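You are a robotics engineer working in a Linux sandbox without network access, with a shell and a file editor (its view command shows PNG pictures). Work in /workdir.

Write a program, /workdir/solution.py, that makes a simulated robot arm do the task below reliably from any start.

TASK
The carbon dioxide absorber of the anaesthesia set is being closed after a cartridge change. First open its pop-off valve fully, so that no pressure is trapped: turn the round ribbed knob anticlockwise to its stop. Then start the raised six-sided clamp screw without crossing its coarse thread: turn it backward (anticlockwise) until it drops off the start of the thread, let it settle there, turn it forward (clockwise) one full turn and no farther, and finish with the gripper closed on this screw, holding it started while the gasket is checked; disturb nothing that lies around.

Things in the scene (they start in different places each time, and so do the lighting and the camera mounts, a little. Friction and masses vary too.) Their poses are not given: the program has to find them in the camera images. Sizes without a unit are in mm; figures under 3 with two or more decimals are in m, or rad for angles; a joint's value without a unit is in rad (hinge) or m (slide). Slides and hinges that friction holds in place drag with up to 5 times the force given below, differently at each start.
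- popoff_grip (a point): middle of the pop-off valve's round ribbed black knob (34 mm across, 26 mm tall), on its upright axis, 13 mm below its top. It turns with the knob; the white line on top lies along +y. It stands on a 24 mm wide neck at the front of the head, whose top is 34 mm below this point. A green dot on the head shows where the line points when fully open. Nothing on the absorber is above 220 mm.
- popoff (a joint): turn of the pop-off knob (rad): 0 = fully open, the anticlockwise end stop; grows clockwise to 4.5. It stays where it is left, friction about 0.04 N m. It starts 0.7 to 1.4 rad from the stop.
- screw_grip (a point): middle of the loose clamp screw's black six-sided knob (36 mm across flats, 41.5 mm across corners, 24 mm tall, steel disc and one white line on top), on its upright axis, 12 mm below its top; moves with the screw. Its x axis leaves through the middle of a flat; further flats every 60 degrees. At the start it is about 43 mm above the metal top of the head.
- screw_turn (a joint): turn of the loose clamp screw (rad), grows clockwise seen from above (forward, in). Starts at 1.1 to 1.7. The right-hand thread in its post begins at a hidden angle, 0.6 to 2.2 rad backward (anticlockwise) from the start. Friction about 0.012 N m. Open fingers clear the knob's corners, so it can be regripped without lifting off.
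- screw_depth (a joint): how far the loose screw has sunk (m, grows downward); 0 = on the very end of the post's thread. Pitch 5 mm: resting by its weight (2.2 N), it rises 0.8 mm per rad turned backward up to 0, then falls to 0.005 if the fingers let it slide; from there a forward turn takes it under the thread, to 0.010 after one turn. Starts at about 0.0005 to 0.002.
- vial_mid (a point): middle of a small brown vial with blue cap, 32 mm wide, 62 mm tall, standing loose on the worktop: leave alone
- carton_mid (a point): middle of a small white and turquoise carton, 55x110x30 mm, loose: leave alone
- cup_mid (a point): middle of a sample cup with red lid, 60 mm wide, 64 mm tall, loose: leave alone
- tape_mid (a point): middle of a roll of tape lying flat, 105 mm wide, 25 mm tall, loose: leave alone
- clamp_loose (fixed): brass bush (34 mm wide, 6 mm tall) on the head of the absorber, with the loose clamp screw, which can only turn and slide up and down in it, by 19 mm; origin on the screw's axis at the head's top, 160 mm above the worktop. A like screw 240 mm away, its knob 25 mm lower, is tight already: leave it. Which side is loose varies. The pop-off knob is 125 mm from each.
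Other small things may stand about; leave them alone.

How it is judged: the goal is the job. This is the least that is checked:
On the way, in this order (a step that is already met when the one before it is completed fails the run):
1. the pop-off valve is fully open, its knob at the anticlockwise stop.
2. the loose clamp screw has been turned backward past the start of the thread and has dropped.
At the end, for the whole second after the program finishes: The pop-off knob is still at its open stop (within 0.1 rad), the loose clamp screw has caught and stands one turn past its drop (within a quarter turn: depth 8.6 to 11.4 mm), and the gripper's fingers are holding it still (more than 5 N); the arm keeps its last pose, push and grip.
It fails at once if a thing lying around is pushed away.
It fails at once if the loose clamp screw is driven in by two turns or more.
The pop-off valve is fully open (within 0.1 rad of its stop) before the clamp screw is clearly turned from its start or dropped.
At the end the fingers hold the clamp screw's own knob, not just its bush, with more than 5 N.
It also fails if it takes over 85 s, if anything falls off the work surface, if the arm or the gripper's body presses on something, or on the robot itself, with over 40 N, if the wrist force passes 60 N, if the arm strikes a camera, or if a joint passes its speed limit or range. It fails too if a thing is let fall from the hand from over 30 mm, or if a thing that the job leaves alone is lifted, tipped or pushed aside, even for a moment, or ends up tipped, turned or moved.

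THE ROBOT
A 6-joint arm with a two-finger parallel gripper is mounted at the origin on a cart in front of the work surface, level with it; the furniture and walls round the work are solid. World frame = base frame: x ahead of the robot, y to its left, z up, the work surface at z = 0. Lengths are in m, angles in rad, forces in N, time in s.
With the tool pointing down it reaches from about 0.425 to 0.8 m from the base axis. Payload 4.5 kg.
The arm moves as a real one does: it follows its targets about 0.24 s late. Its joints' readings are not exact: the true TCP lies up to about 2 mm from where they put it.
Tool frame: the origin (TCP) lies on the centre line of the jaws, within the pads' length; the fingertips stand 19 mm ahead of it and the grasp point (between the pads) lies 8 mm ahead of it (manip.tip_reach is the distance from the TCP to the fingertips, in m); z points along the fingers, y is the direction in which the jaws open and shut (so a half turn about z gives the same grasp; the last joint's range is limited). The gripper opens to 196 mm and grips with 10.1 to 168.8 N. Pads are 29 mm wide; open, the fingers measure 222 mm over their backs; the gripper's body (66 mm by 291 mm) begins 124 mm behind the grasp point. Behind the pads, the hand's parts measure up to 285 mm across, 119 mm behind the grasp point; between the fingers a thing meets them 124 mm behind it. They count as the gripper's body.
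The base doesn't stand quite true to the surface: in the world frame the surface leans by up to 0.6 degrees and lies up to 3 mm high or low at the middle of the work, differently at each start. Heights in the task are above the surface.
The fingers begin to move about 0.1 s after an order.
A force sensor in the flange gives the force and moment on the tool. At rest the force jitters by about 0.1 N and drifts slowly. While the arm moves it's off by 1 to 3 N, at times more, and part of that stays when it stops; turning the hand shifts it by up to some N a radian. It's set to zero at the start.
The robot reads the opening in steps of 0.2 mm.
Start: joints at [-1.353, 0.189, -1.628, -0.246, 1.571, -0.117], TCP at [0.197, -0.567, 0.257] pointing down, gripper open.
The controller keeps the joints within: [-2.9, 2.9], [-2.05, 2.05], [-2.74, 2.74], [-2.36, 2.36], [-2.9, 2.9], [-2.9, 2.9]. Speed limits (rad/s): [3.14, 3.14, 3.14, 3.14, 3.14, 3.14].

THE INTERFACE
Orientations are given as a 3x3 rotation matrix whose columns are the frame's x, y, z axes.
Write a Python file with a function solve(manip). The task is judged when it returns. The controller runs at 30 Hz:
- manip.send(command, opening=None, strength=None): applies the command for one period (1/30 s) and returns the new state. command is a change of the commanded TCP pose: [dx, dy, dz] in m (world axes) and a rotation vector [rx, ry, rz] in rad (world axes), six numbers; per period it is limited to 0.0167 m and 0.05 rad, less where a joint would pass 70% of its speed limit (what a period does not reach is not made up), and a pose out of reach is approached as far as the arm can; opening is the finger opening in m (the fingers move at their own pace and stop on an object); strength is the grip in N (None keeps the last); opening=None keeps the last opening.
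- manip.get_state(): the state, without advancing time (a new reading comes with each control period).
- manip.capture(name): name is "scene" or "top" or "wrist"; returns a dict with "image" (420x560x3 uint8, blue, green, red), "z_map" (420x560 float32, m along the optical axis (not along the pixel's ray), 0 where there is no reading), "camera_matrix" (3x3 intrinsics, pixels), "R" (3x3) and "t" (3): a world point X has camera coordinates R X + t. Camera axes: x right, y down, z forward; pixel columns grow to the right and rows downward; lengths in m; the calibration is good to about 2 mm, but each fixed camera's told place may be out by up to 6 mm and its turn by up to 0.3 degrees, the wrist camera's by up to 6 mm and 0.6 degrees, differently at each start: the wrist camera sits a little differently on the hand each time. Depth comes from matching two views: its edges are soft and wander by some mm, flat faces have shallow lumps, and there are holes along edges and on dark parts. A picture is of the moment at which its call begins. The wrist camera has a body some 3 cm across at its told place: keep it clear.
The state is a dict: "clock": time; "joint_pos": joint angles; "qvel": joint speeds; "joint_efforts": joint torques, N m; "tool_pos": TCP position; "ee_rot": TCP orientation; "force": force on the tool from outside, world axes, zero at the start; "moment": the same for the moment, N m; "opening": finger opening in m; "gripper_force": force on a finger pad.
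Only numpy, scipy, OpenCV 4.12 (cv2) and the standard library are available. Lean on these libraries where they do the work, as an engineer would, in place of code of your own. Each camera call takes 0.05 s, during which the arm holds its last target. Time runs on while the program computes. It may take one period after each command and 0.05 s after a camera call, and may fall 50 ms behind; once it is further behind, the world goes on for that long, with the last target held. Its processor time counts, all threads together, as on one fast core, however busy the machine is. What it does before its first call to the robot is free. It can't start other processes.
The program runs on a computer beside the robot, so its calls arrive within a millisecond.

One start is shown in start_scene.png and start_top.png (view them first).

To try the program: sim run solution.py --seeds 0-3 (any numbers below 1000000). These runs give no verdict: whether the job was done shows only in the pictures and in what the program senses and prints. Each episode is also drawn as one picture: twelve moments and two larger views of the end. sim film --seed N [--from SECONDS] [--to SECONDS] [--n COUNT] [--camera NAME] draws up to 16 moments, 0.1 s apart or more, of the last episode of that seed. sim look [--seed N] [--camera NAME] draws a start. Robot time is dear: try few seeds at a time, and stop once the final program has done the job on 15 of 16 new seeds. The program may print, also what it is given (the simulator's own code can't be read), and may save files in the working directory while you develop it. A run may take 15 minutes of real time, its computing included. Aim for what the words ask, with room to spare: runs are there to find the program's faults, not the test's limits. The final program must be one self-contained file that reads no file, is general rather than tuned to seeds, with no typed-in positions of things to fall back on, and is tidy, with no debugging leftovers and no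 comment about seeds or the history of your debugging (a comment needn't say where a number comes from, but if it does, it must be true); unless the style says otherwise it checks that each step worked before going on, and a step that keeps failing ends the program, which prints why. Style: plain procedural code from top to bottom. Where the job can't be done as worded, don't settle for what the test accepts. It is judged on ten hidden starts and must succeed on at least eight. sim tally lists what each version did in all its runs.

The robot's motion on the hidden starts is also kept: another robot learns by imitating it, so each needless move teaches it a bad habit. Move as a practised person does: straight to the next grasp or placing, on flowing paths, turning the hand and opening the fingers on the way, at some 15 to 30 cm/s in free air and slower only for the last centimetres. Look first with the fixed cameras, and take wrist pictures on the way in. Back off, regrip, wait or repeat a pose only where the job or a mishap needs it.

View /workdir/start_scene.png

View /workdir/start_top.png

```bash
cd /workdir; ls -la; sim --help; sim run --help; sim look --help; sim film --help; nproc
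```

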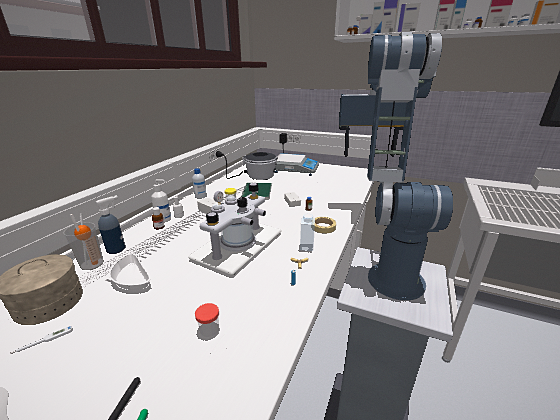

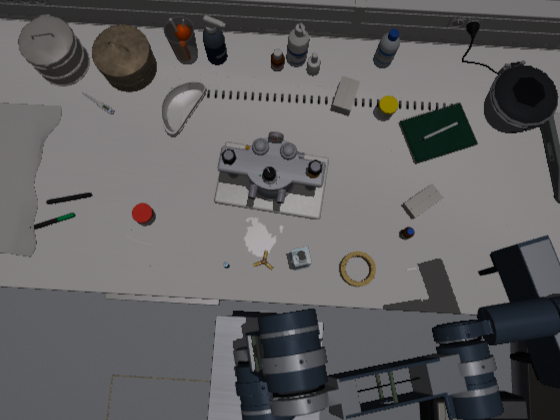

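```text
total 624
drwxr-xr-x  3 agent agent   4096 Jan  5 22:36 .
drwxr-xr-x 23 root  root    4096 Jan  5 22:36 ..
drwxr-xr-x  2 agent agent   4096 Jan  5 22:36 pics
-rw-r--r--  1 agent agent 361136 Jan  1  1970 start_scene.png
-rw-r--r--  1 agent agent 259029 Jan  1  1970 start_top.png
usage: sim [-h] {run,look,film,tally} ...

positional arguments:
  {run,look,film,tally}

options:
  -h, --help            show this help message and exit
usage: sim run [-h] [--seeds SEEDS] [--film] program

positional arguments:
  program

options:
  -h, --help     show this help message and exit
  --seeds SEEDS
  --film
usage: sim look [-h] [--seed SEED] [--camera CAMERA]

options:
  -h, --help       show this help message and exit
  --seed SEED
  --camera CAMERA
usage: sim film [-h] [--seed SEED] [--from START] [--to STOP] [--n N]
                [--camera CAMERA]

options:
  -h, --help       show this help message and exit
  --seed SEED
  --from START
  --to STOP
  --n N
  --camera CAMERA
4
```

```bash
cd /workdir; mkdir -p d; cat > probe.py <<'E'
import numpy as np, pickle, time
def solve(manip):
    s=manip.get_state(); print(s, manip.tip_reach, [a for a in dir(manip) if a[0]!='_'])
    d={n:manip.capture(n) for n in ("scene","top","wrist")}
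    d['s']=s
    for n in ("scene","top","wrist"):
        c=d[n]; print(n,c['camera_matrix'],c['R'],-c['R'].T@c['t'])
    c=d['wrist']; R=np.array(s['ee_rot']); print(R.T@c['R'].T, R.T@(-c['R'].T@c['t']-s['tool_pos']))
    pickle.dump(d,open('d/p_%d.pkl'%(int(d['top']['image'].sum())%100000),'wb'))
E
sim run probe.py --seeds 0-3; ls -lt d pics; sim look --seed 5 --camera top
```

```text
seed 0: ran (1.45 s)
  peaks (forces smoothed over 0.04 s; joint_speed as a share of its limit): {'wrist_N': 0.03, 'joint_speed': 0.0}
  printed:
    {'clock': 0.0, 'joint_pos': array([-1.35300943,  0.18927566, -1.62800724, -0.24561179,  1.57080118,
           -0.11702665]), 'qvel': array([ 0.00137758, -0.00070166, -0.00242212, -0.00091377, -0.00243881,
           -0.00038832]), 'joint_efforts': array([-5.76856463e-02, -3.71896694e+01,  3.14424623e+01, -8.25679779e+00,
           -1.30572568e-02,  8.04556900e-03]), 'tool_pos': array([ 0.19713355, -0.56655621,  0.25711449]), 'ee_rot': array([[ 3.28592990e-01, -9.44471605e-01, -1.84273284e-04],
           [-9.44471224e-01, -3.28593025e-01,  8.55165366e-04],
           [-8.68230321e-04, -1.06960531e-04, -9.99999617e-01]]), 'force': array([0., 0., 0.]), 'moment': array([-2.98052229e-05, -4.19369008e-04,  2.53680674e-04]), 'gripper_force': 0.0, 'opening': 0.196413} 0.019 ['IKError', 'capture', 'get_state', 'send', 'tip_reach']
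    scene [[291.10745623   0.         275.42677194]
     [  0.         291.10745623 211.50114904]
     [  0.           0.           1.        ]] [[-0.91995746 -0.39127677 -0.02409918]
     [-0.15938665  0.42949278 -0.88889361]
     [ 0.35815384 -0.81390322 -0.45747938]] [0.04743762 0.79502863 0.60626294]
    top [[476.17904555   0.         277.35094244]
     [  0.         476.17904555 215.00713838]
     [  0.           0.           1.        ]] [[-0.00411909 -0.99998165 -0.00444116]
     [-0.97622239  0.0049837  -0.21671409]
     [ 0.21673225  0.00344289 -0.97622501]] [ 0.15862986 -0.00329859  1.43080454]
    wrist [[429.42959981   0.         277.18714569]
     [  0.         429.42959981 205.2945687 ]
     [  0.           0.           1.        ]] [[-9.44541540e-01 -3.28391888e-01  2.19034178e-04]
     [-3.19307565e-01  9.18568025e-01  2.32970949e-01]
     [-7.67069675e-02  2.19980800e-01 -9.72483670e-01]] [ 0.2479991  -0.63978488  0.48450873]
    [[-2.13231320e-04 -9.72685567e-01 -2.32126567e-01]
     [ 9.99999924e-01 -2.83036110e-04  2.67413746e-04]
     [-3.25809692e-04 -2.32126493e-01  9.72685553e-01]] [ 0.085679   -0.02400296 -0.22746615]
seed 1: ran (1.45 s)
  peaks (forces smoothed over 0.04 s; joint_speed as a share of its limit): {'wrist_N': 0.04, 'joint_speed': 0.0}
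  printed:
    {'clock': 0.0, 'joint_pos': array([-1.35300133,  0.18888748, -1.62800487, -0.24562489,  1.57080055,
           -0.1169933 ]), 'qvel': array([-4.99642523e-04, -2.28117547e-04, -1.43011494e-03,  1.45082531e-05,
            2.86100030e-03,  2.16887111e-03]), 'joint_efforts': array([ 3.29167925e-01, -4.28614347e+01,  3.13836561e+01, -8.24392505e+00,
            4.02147733e-02,  1.87754714e-02]), 'tool_pos': array([ 0.19713959, -0.56656206,  0.25734994]), 'ee_rot': array([[ 3.28569198e-01, -9.44479895e-01, -9.76776751e-05],
           [-9.44479785e-01, -3.28569208e-01,  4.60918491e-04],
           [-4.67422124e-04, -5.91890296e-05, -9.99999889e-01]]), 'force': array([0., 0., 0.]), 'moment': array([0.00486073, 0.0032403 , 0.00183157]), 'gripper_force': 0.0, 'opening': 0.196413} 0.019 ['IKError', 'capture', 'get_state', 'send', 'tip_reach']
    scene [[291.10745623   0.         275.42677194]
     [  0.         291.10745623 211.50114904]
     [  0.           0.           1.        ]] [[-0.90213378 -0.43144159  0.00357737]
     [-0.20236877  0.41579629 -0.88665683]
     [ 0.38105318 -0.80060702 -0.46241418]] [0.06849615 0.81710527 0.60413045]
    top [[476.17904555   0.         277.35094244]
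     [  0.         476.17904555 215.00713838]
     [  0.           0.           1.        ]] [[-0.01893381 -0.99981346  0.0038153 ]
     [-0.98258758  0.01790188 -0.18493556]
     [ 0.18483276 -0.0072504  -0.98274324]] [ 0.16995394 -0.00524559  1.42561199]
    wrist [[429.42959981   0.         277.18714569]
     [  0.         429.42959981 205.2945687 ]
     [  0.           0.           1.        ]] [[-9.44543114e-01 -3.28387315e-01  2.78664075e-04]
     [-3.19326249e-01  9.18678002e-01  2.32511238e-01]
     [-7.66097435e-02  2.19527904e-01 -9.72593670e-01]] [ 0.24796897 -0.63969584  0.4848315 ]
    [[-1.92723920e-04 -9.72702252e-01 -2.32056657e-01]
     [ 9.99999924e-01 -2.65843152e-04  2.83820029e-04]
     [-3.37763054e-04 -2.32056585e-01  9.72702230e-01]] [ 0.08566802 -0.02399128 -0.2275202 ]
seed 2: ran (1.45 s)
  peaks (forces smoothed over 0.04 s; joint_speed as a share of its limit): {'wrist_N': 0.03, 'joint_speed': 0.0}
  printed:
    {'clock': 0.0, 'joint_pos': array([-1.3529791 ,  0.18928727, -1.62801649, -0.24561395,  1.57079185,
           -0.11698355]), 'qvel': array([-0.00095474, -0.00106141,  0.00143522,  0.00089503,  0.00161802,
           -0.00175252]), 'joint_efforts': array([-1.45294969e-01, -3.72018463e+01,  3.14471023e+01, -8.26122620e+00,
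           -1.85548705e-02, -1.45241686e-02]), 'tool_pos': array([ 0.19714739, -0.56654799,  0.2571032 ]), 'ee_rot': array([[ 3.28580926e-01, -9.44475800e-01, -1.97449112e-04],
           [-9.44475403e-01, -3.28580970e-01,  8.71406865e-04],
           [-8.87900716e-04, -9.98418454e-05, -9.99999601e-01]]), 'force': array([0., 0., 0.]), 'moment': array([-7.46176477e-05,  7.06157186e-04,  5.32508510e-04]), 'gripper_force': 0.0, 'opening': 0.196413} 0.019 ['IKError', 'capture', 'get_state', 'send', 'tip_reach']
    scene [[291.10745623   0.         275.42677194]
     [  0.         291.10745623 211.50114904]
     [  0.           0.           1.        ]] [[-0.90694979 -0.42123494 -0.00179012]
     [-0.19552509  0.42473643 -0.88395074]
     [ 0.37311126 -0.80134892 -0.46757661]] [0.04159479 0.79386075 0.61193525]
    top [[476.17904555   0.         277.35094244]
     [  0.         476.17904555 215.00713838]
     [  0.           0.           1.        ]] [[-0.02457809 -0.99958502 -0.01502357]
     [-0.97664424  0.02721735 -0.21313201]
     [ 0.21345246  0.00943431 -0.9769079 ]] [ 0.14187563 -0.0236234   1.45124717]
    wrist [[429.42959981   0.         277.18714569]
     [  0.         429.42959981 205.2945687 ]
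     [  0.           0.           1.        ]] [[-9.44541273e-01 -3.28392657e-01  2.17838126e-04]
     [-3.19308687e-01  9.18567993e-01  2.32969537e-01]
     [-7.67055842e-02  2.19979785e-01 -9.72484009e-01]] [ 0.24799363 -0.63978785  0.48450957]
    [[-1.99652516e-04 -9.72690473e-01 -2.32106019e-01]
     [ 9.99999930e-01 -2.67894412e-04  2.62491431e-04]
     [-3.17502819e-04 -2.32105950e-01  9.72690458e-01]] [ 0.08567844 -0.02398053 -0.22748014]
seed 3: ran (1.45 s)
  peaks (forces smoothed over 0.04 s; joint_speed as a share of its limit): {'wrist_N': 0.03, 'joint_speed': 0.0}
  printed:
    {'clock': 0.0, 'joint_pos': array([-1.35298886,  0.18928694, -1.62877357, -0.24562   ,  1.57082564,
           -0.11700016]), 'qvel': array([-0.00110351,  0.00134938,  0.00016783,  0.00155868, -0.00063508,
           -0.00108555]), 'joint_efforts': array([-3.86973256e-01, -3.74185907e+01,  2.92361856e+01, -8.21290919e+00,
           -3.29434448e-02, -3.02980289e-03]), 'tool_pos': array([ 0.19709079, -0.56627248,  0.25670709]), 'ee_rot': array([[ 3.28587196e-01, -9.44473583e-01, -3.26673131e-04],
           [-9.44472233e-01, -3.28587284e-01,  1.61167059e-03],
           [-1.62952093e-03, -2.21040617e-04, -9.99998648e-01]]), 'force': array([0., 0., 0.]), 'moment': array([-0.00382658,  0.00059935,  0.0029171 ]), 'gripper_force': 0.0, 'opening': 0.196413} 0.019 ['IKError', 'capture', 'get_state', 'send', 'tip_reach']
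    scene [[291.10745623   0.         275.42677194]
     [  0.         291.10745623 211.50114904]
     [  0.           0.           1.        ]] [[-0.90262988 -0.43030517  0.00983628]
     [-0.20342229  0.40634651 -0.89078723]
     [ 0.37931341 -0.80605209 -0.45431416]] [0.04617244 0.80801222 0.60806465]
    top [[476.17904555   0.         277.35094244]
     [  0.         476.17904555 215.00713838]
     [  0.           0.           1.        ]] [[ 0.01868842 -0.99982389 -0.00171454]
     [-0.97763558 -0.01791435 -0.20954177]
     [ 0.20947415  0.0055922  -0.97779819]] [ 0.14533807 -0.01813599  1.44215321]
    wrist [[429.42959981   0.         277.18714569]
     [  0.         429.42959981 205.2945687 ]
     [  0.           0.           1.        ]] [[-9.44540527e-01 -3.28394847e-01  1.27056939e-04]
     [-3.19273369e-01  9.18395435e-01  2.33697113e-01]
     [-7.68616162e-02  2.20695828e-01 -9.72309438e-01]] [ 0.24797576 -0.63967495  0.48405147]
    [[-2.04315018e-04 -9.72688943e-01 -2.32112426e-01]
     [ 9.99999919e-01 -2.79455549e-04  2.90843202e-04]
     [-3.47765072e-04 -2.32112348e-01  9.72688921e-01]] [ 0.08567629 -0.02399065 -0.227479  ]
4 run
d:
total 19312
-rw-r--r-- 1 agent agent 4941195 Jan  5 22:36 p_4057.pkl
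-rw-r--r-- 1 agent agent 4941195 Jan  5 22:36 p_21767.pkl
-rw-r--r-- 1 agent agent 4941195 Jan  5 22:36 p_46827.pkl
-rw-r--r-- 1 agent agent 4941195 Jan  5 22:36 p_44888.pkl

pics:
total 0
picture: /workdir/pics/look_1.png
```

```bash
cd /workdir; cat > v.py <<'E'
import numpy as np,cv2,pickle,glob,os
def cloud(c):
    z=c['z_map'];K=c['camera_matrix'];v,u=np.indices(z.shape)
    P=np.stack([(u-K[0,2])/K[0,0]*z,(v-K[1,2])/K[1,1]*z,z],-1)
    return (P-c['t'])@c['R']
if __name__=="__main__":
  rows=[]
  for f in sorted(glob.glob('d/p_*.pkl')):
    d=pickle.load(open(f,'rb'));c=d['top'];W=cloud(c)
    h=cv2.applyColorMap(np.clip(W[...,2]/0.25*255,0,255).astype(np.uint8),cv2.COLORMAP_TURBO);h[c['z_map']==0]=0
    rows.append(cv2.resize(np.hstack([c['image'][110:250,160:400],h[110:250,160:400]]),None,fx=3,fy=3,interpolation=cv2.INTER_NEAREST))
  cv2.imwrite('o.png',np.vstack(rows))
E
python3 v.py
```

View /workdir/o.png

View /workdir/pics/look_1.png

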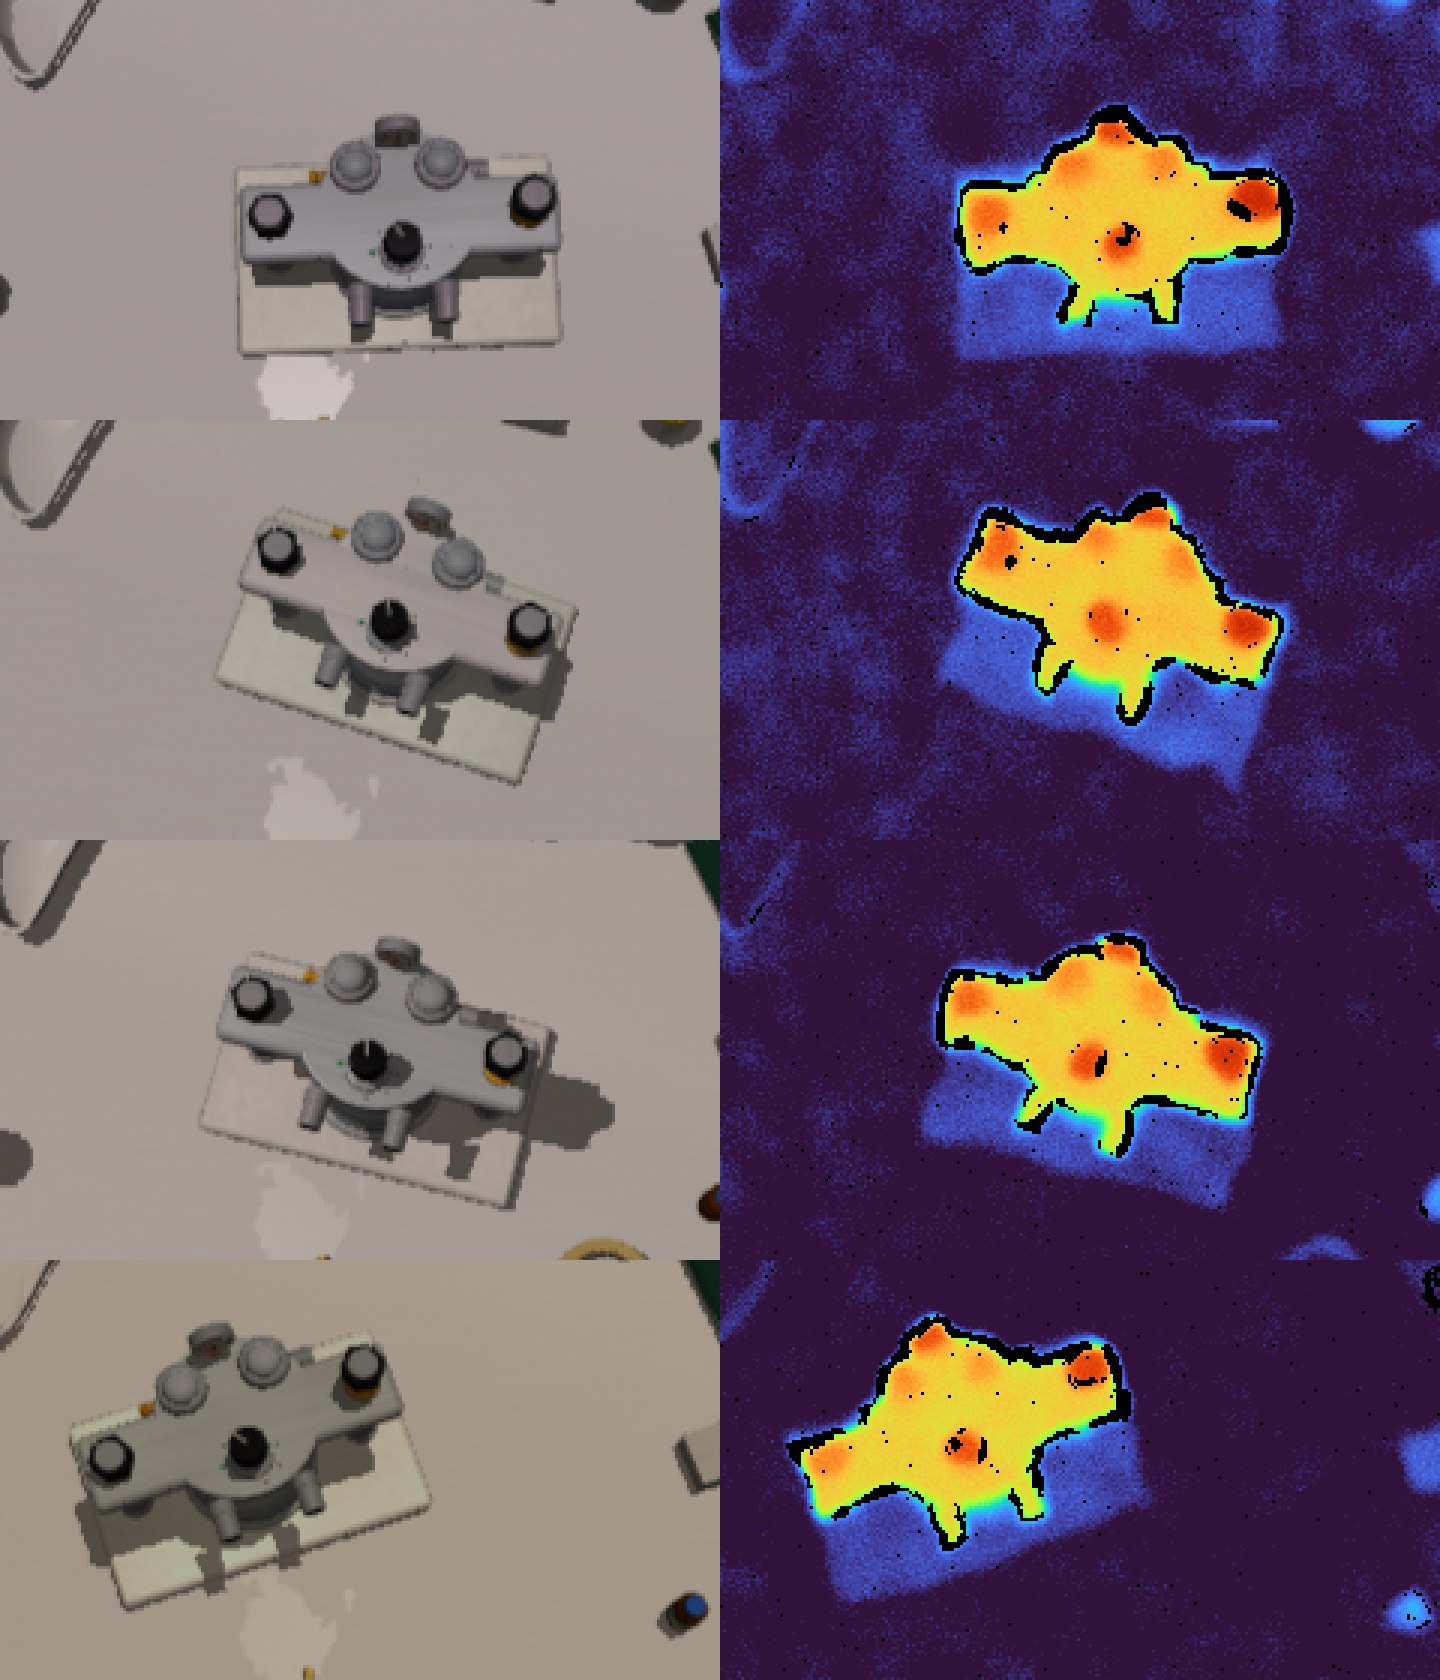

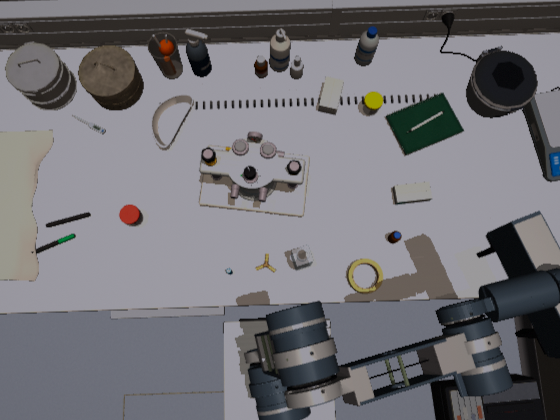

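```bash
cd /workdir; cat > base.py <<'E'
import itertools, pickle
import cv2
import numpy as np
from scipy import ndimage
from scipy.spatial.transform import Rotation
DT=1/30
def cloud(c):
    z=c['z_map'];K=c['camera_matrix'];v,u=np.indices(z.shape)
    P=np.stack([(u-K[0,2])/K[0,0]*z,(v-K[1,2])/K[1,1]*z,z],-1)
    return (P-c['t'])@c['R']
def on_plane(c,uv,z):
    o=-c['R'].T@c['t']; d=c['R'].T@np.linalg.solve(c['camera_matrix'],[uv[0],uv[1],1.])
    return o+d*(z-o[2])/d[2]
def survey(c):
    W=cloud(c);z=np.where(c['z_map']>0,W[...,2],np.nan);g=c['image'].max(2)
    lab,n=ndimage.label((z>0.135)&(z<0.24))
    best=None
    for i in np.flatnonzero(np.bincount(lab.ravel())>1500)[1:]:
        m=lab==i
        reg=ndimage.binary_dilation(ndimage.binary_fill_holes(m),iterations=5)
        dark=(reg&(g<0.3*np.median(g[m]))).astype(np.uint8)
        dark=cv2.morphologyEx(dark,cv2.MORPH_CLOSE,np.ones((3,3),np.uint8))
        ks=[]
        for ct in cv2.findContours(dark,cv2.RETR_EXTERNAL,cv2.CHAIN_APPROX_NONE)[0]:
            uv,r=cv2.minEnclosingCircle(ct)
            if 5<r<12:
                mm=cv2.circle(np.zeros_like(dark),(round(uv[0]),round(uv[1])),5,1,-1)>0
                ks.append((uv,np.nanmedian(z[mm])-np.median(z[m]),r))
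        print([(np.round(on_plane(c,k[0],.2),3),round(k[1],3),round(k[2],1)) for k in ks],np.median(z[m]),m.sum())
        for p,l,t in itertools.permutations(ks,3):
            if l[1]<t[1]:continue
            P,L,T=on_plane(c,p[0],.194),on_plane(c,l[0],.203),on_plane(c,t[0],.178)
            e=np.array([np.linalg.norm((P-L)[:2])-.125,np.linalg.norm((P-T)[:2])-.125,np.linalg.norm((T-L)[:2])-.24])
            if best is None or abs(e).max()<abs(best[0]).max():best=(e,P,L,T)
    return best
E
python3 -c "
from base import *
import glob
for f in sorted(glob.glob('d/p_*')): print(np.round(survey(pickle.load(open(f,'rb'))['top']),4))
"
cat base.py > probe2.py; cat >> probe2.py <<'E'
def down(y): return np.array([[np.cos(y),np.sin(y),0],[np.sin(y),-np.cos(y),0],[0,0,-1.]])
def solve(manip):
    top=manip.capture('top');e,P,L,T=survey(top)
    s=manip.get_state();cmd={'p':s['tool_pos'].copy(),'R':s['ee_rot'].copy(),'y':np.arctan2(s['ee_rot'][1,0],s['ee_rot'][0,0])}
    log=[];pics=[]
    def go(p,y,T,op,shots=()):
        p0,y0=cmd['p'].copy(),cmd['y'];n=int(T*30)
        for i in range(1,n+1):
            u=i/n;u=u*u*(3-2*u);q=p0+(p-p0)*u;R=down(y0+(y-y0)*u)
            s=manip.send(np.r_[q-cmd['p'],Rotation.from_matrix(R@cmd['R'].T).as_rotvec()],op);cmd.update(p=q,R=R,y=y0+(y-y0)*u);log.append((s,q,cmd['y']))
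            if i in shots: pics.append((manip.get_state(),manip.capture('wrist')))
    y=cmd['y']
    go(P+[0,-.05,.11],y,3,.07,(70,80,90))
    go(P+[0,0,.06],y,.7,.07,(10,21))
    go(P+[0,0,.06],y,.7,.07,(21,))
    go(P+[0,0,.06],0,1.5,.07)
    go(P+[0,0,.06],0,.7,.07,(21,))
    go(L+[0,0,.06],0,1,.07,(20,30))
    go(L+[0,0,.06],0,.7,.07,(21,))
    pickle.dump((top,P,L,log,pics),open('d/q_%d.pkl'%(int(top['image'].sum())%100000),'wb'))
E
sim run probe2.py --seeds 4-5; ls d
```

```text
[(array([ 0.993, -0.549,  0.2  ]), np.float64(-0.004), 10.9)] 0.18241382600933734 12649
[] 0.15772221476930154 2025
[] 0.14780829824584973 1991
[(array([ 0.478, -0.054,  0.2  ]), np.float64(0.039), 6.9), (array([0.502, 0.066, 0.2  ]), np.float64(0.031), 7.2), (array([ 0.521, -0.172,  0.2  ]), np.float64(0.057), 7.9)] 0.16267642116286965 3564
[[-0.0009 -0.     -0.0008]
 [ 0.4796 -0.0546  0.194 ]
 [ 0.5204 -0.1719  0.203 ]
 [ 0.5083  0.067   0.178 ]]
[(array([ 1.   , -0.544,  0.2  ]), np.float64(-0.015), 9.0)] 0.19021714529238606 14275
[] 0.159093569067554 2062
[(array([ 0.532, -0.157,  0.2  ]), np.float64(0.052), 7.5), (array([ 0.536, -0.032,  0.2  ]), np.float64(0.038), 6.9), (array([0.604, 0.067, 0.2  ]), np.float64(0.031), 7.3)] 0.16287085868958429 3600
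[[ 1.000e-04 -6.000e-04 -1.000e-03]
 [ 5.375e-01 -3.180e-02  1.940e-01]
 [ 5.306e-01 -1.567e-01  2.030e-01]
 [ 6.115e-01  6.820e-02  1.780e-01]]
[(array([ 0.998, -0.544,  0.2  ]), np.float64(-0.029), 9.7)] 0.1834429570170606 11866
[(array([0.878, 0.604, 0.2  ]), np.float64(-0.036), 7.8), (array([0.878, 0.619, 0.2  ]), np.float64(-0.012), 9.0)] 0.15885266658984853 2034
[(array([ 0.504, -0.152,  0.2  ]), np.float64(0.054), 7.2), (array([ 0.503, -0.026,  0.2  ]), np.float64(0.042), 6.8), (array([0.564, 0.075, 0.2  ]), np.float64(0.029), 6.9)] 0.16005741020928413 3479
[[ 3.000e-04 -2.400e-03 -1.800e-03]
 [ 5.046e-01 -2.640e-02  1.940e-01]
 [ 5.028e-01 -1.517e-01  2.030e-01]
 [ 5.715e-01  7.640e-02  1.780e-01]]
[(array([ 0.984, -0.531,  0.2  ]), np.float64(-0.001), 11.3)] 0.16114049636033675 6428
[] 0.1498433702278616 1942
[(array([0.509, 0.198, 0.2  ]), np.float64(0.025), 7.3), (array([0.517, 0.078, 0.2  ]), np.float64(0.042), 6.8), (array([ 0.59 , -0.025,  0.2  ]), np.float64(0.05), 7.5)] 0.1572593160167568 3522
[[-4.000e-04 -1.000e-03 -1.300e-03]
 [ 5.190e-01  7.810e-02  1.940e-01]
 [ 5.889e-01 -2.520e-02  2.030e-01]
 [ 5.155e-01  2.020e-01  1.780e-01]]
seed 4: ran (10.15 s)
  peaks (forces smoothed over 0.04 s; joint_speed as a share of its limit): {'wrist_N': 1.58, 'joint_speed': 0.38}
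  printed:
    [(array([ 0.991, -0.54 ,  0.2  ]), np.float64(-0.028), 7.7)] 0.19132453002371813 13354
    [(array([0.509, 0.031, 0.2  ]), np.float64(-0.067), 6.5), (array([ 0.507, -0.037,  0.2  ]), np.float64(-0.078), 5.4), (array([0.554, 0.011, 0.2  ]), np.float64(0.043), 6.7), (array([ 0.553, -0.11 ,  0.2  ]), np.float64(0.054), 7.2), (array([0.616, 0.114, 0.2  ]), np.float64(0.029), 7.4), (array([ 0.65 , -0.017,  0.2  ]), np.float64(0.028), 6.2)] 0.14687176898143206 3249
seed 5: ran (10.2 s, 0.05 s of it while the program computed)
  peaks (forces smoothed over 0.04 s; joint_speed as a share of its limit): {'wrist_N': 1.65, 'joint_speed': 0.38}
  printed:
    [(array([ 0.983, -0.542,  0.2  ]), np.float64(-0.043), 10.1)] 0.19590224780151794 14908
    [] 0.15056911134765025 1819
    [(array([0.489, 0.061, 0.2  ]), np.float64(-0.056), 10.1), (array([0.543, 0.057, 0.2  ]), np.float64(0.042), 6.5), (array([ 0.555, -0.064,  0.2  ]), np.float64(0.026), 7.2), (array([0.598, 0.171, 0.2  ]), np.float64(0.052), 6.9), (array([0.645, 0.042, 0.2  ]), np.float64(0.036), 6.1)] 0.15431678056651355 3107
seed 4 drawn, picture: /workdir/pics/film_6_4.png
seed 5 drawn, picture: /workdir/pics/film_6_5.png
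2 run
p_21767.pkl
p_4057.pkl
p_44888.pkl
p_46827.pkl
q_4635.pkl
q_87500.pkl
```

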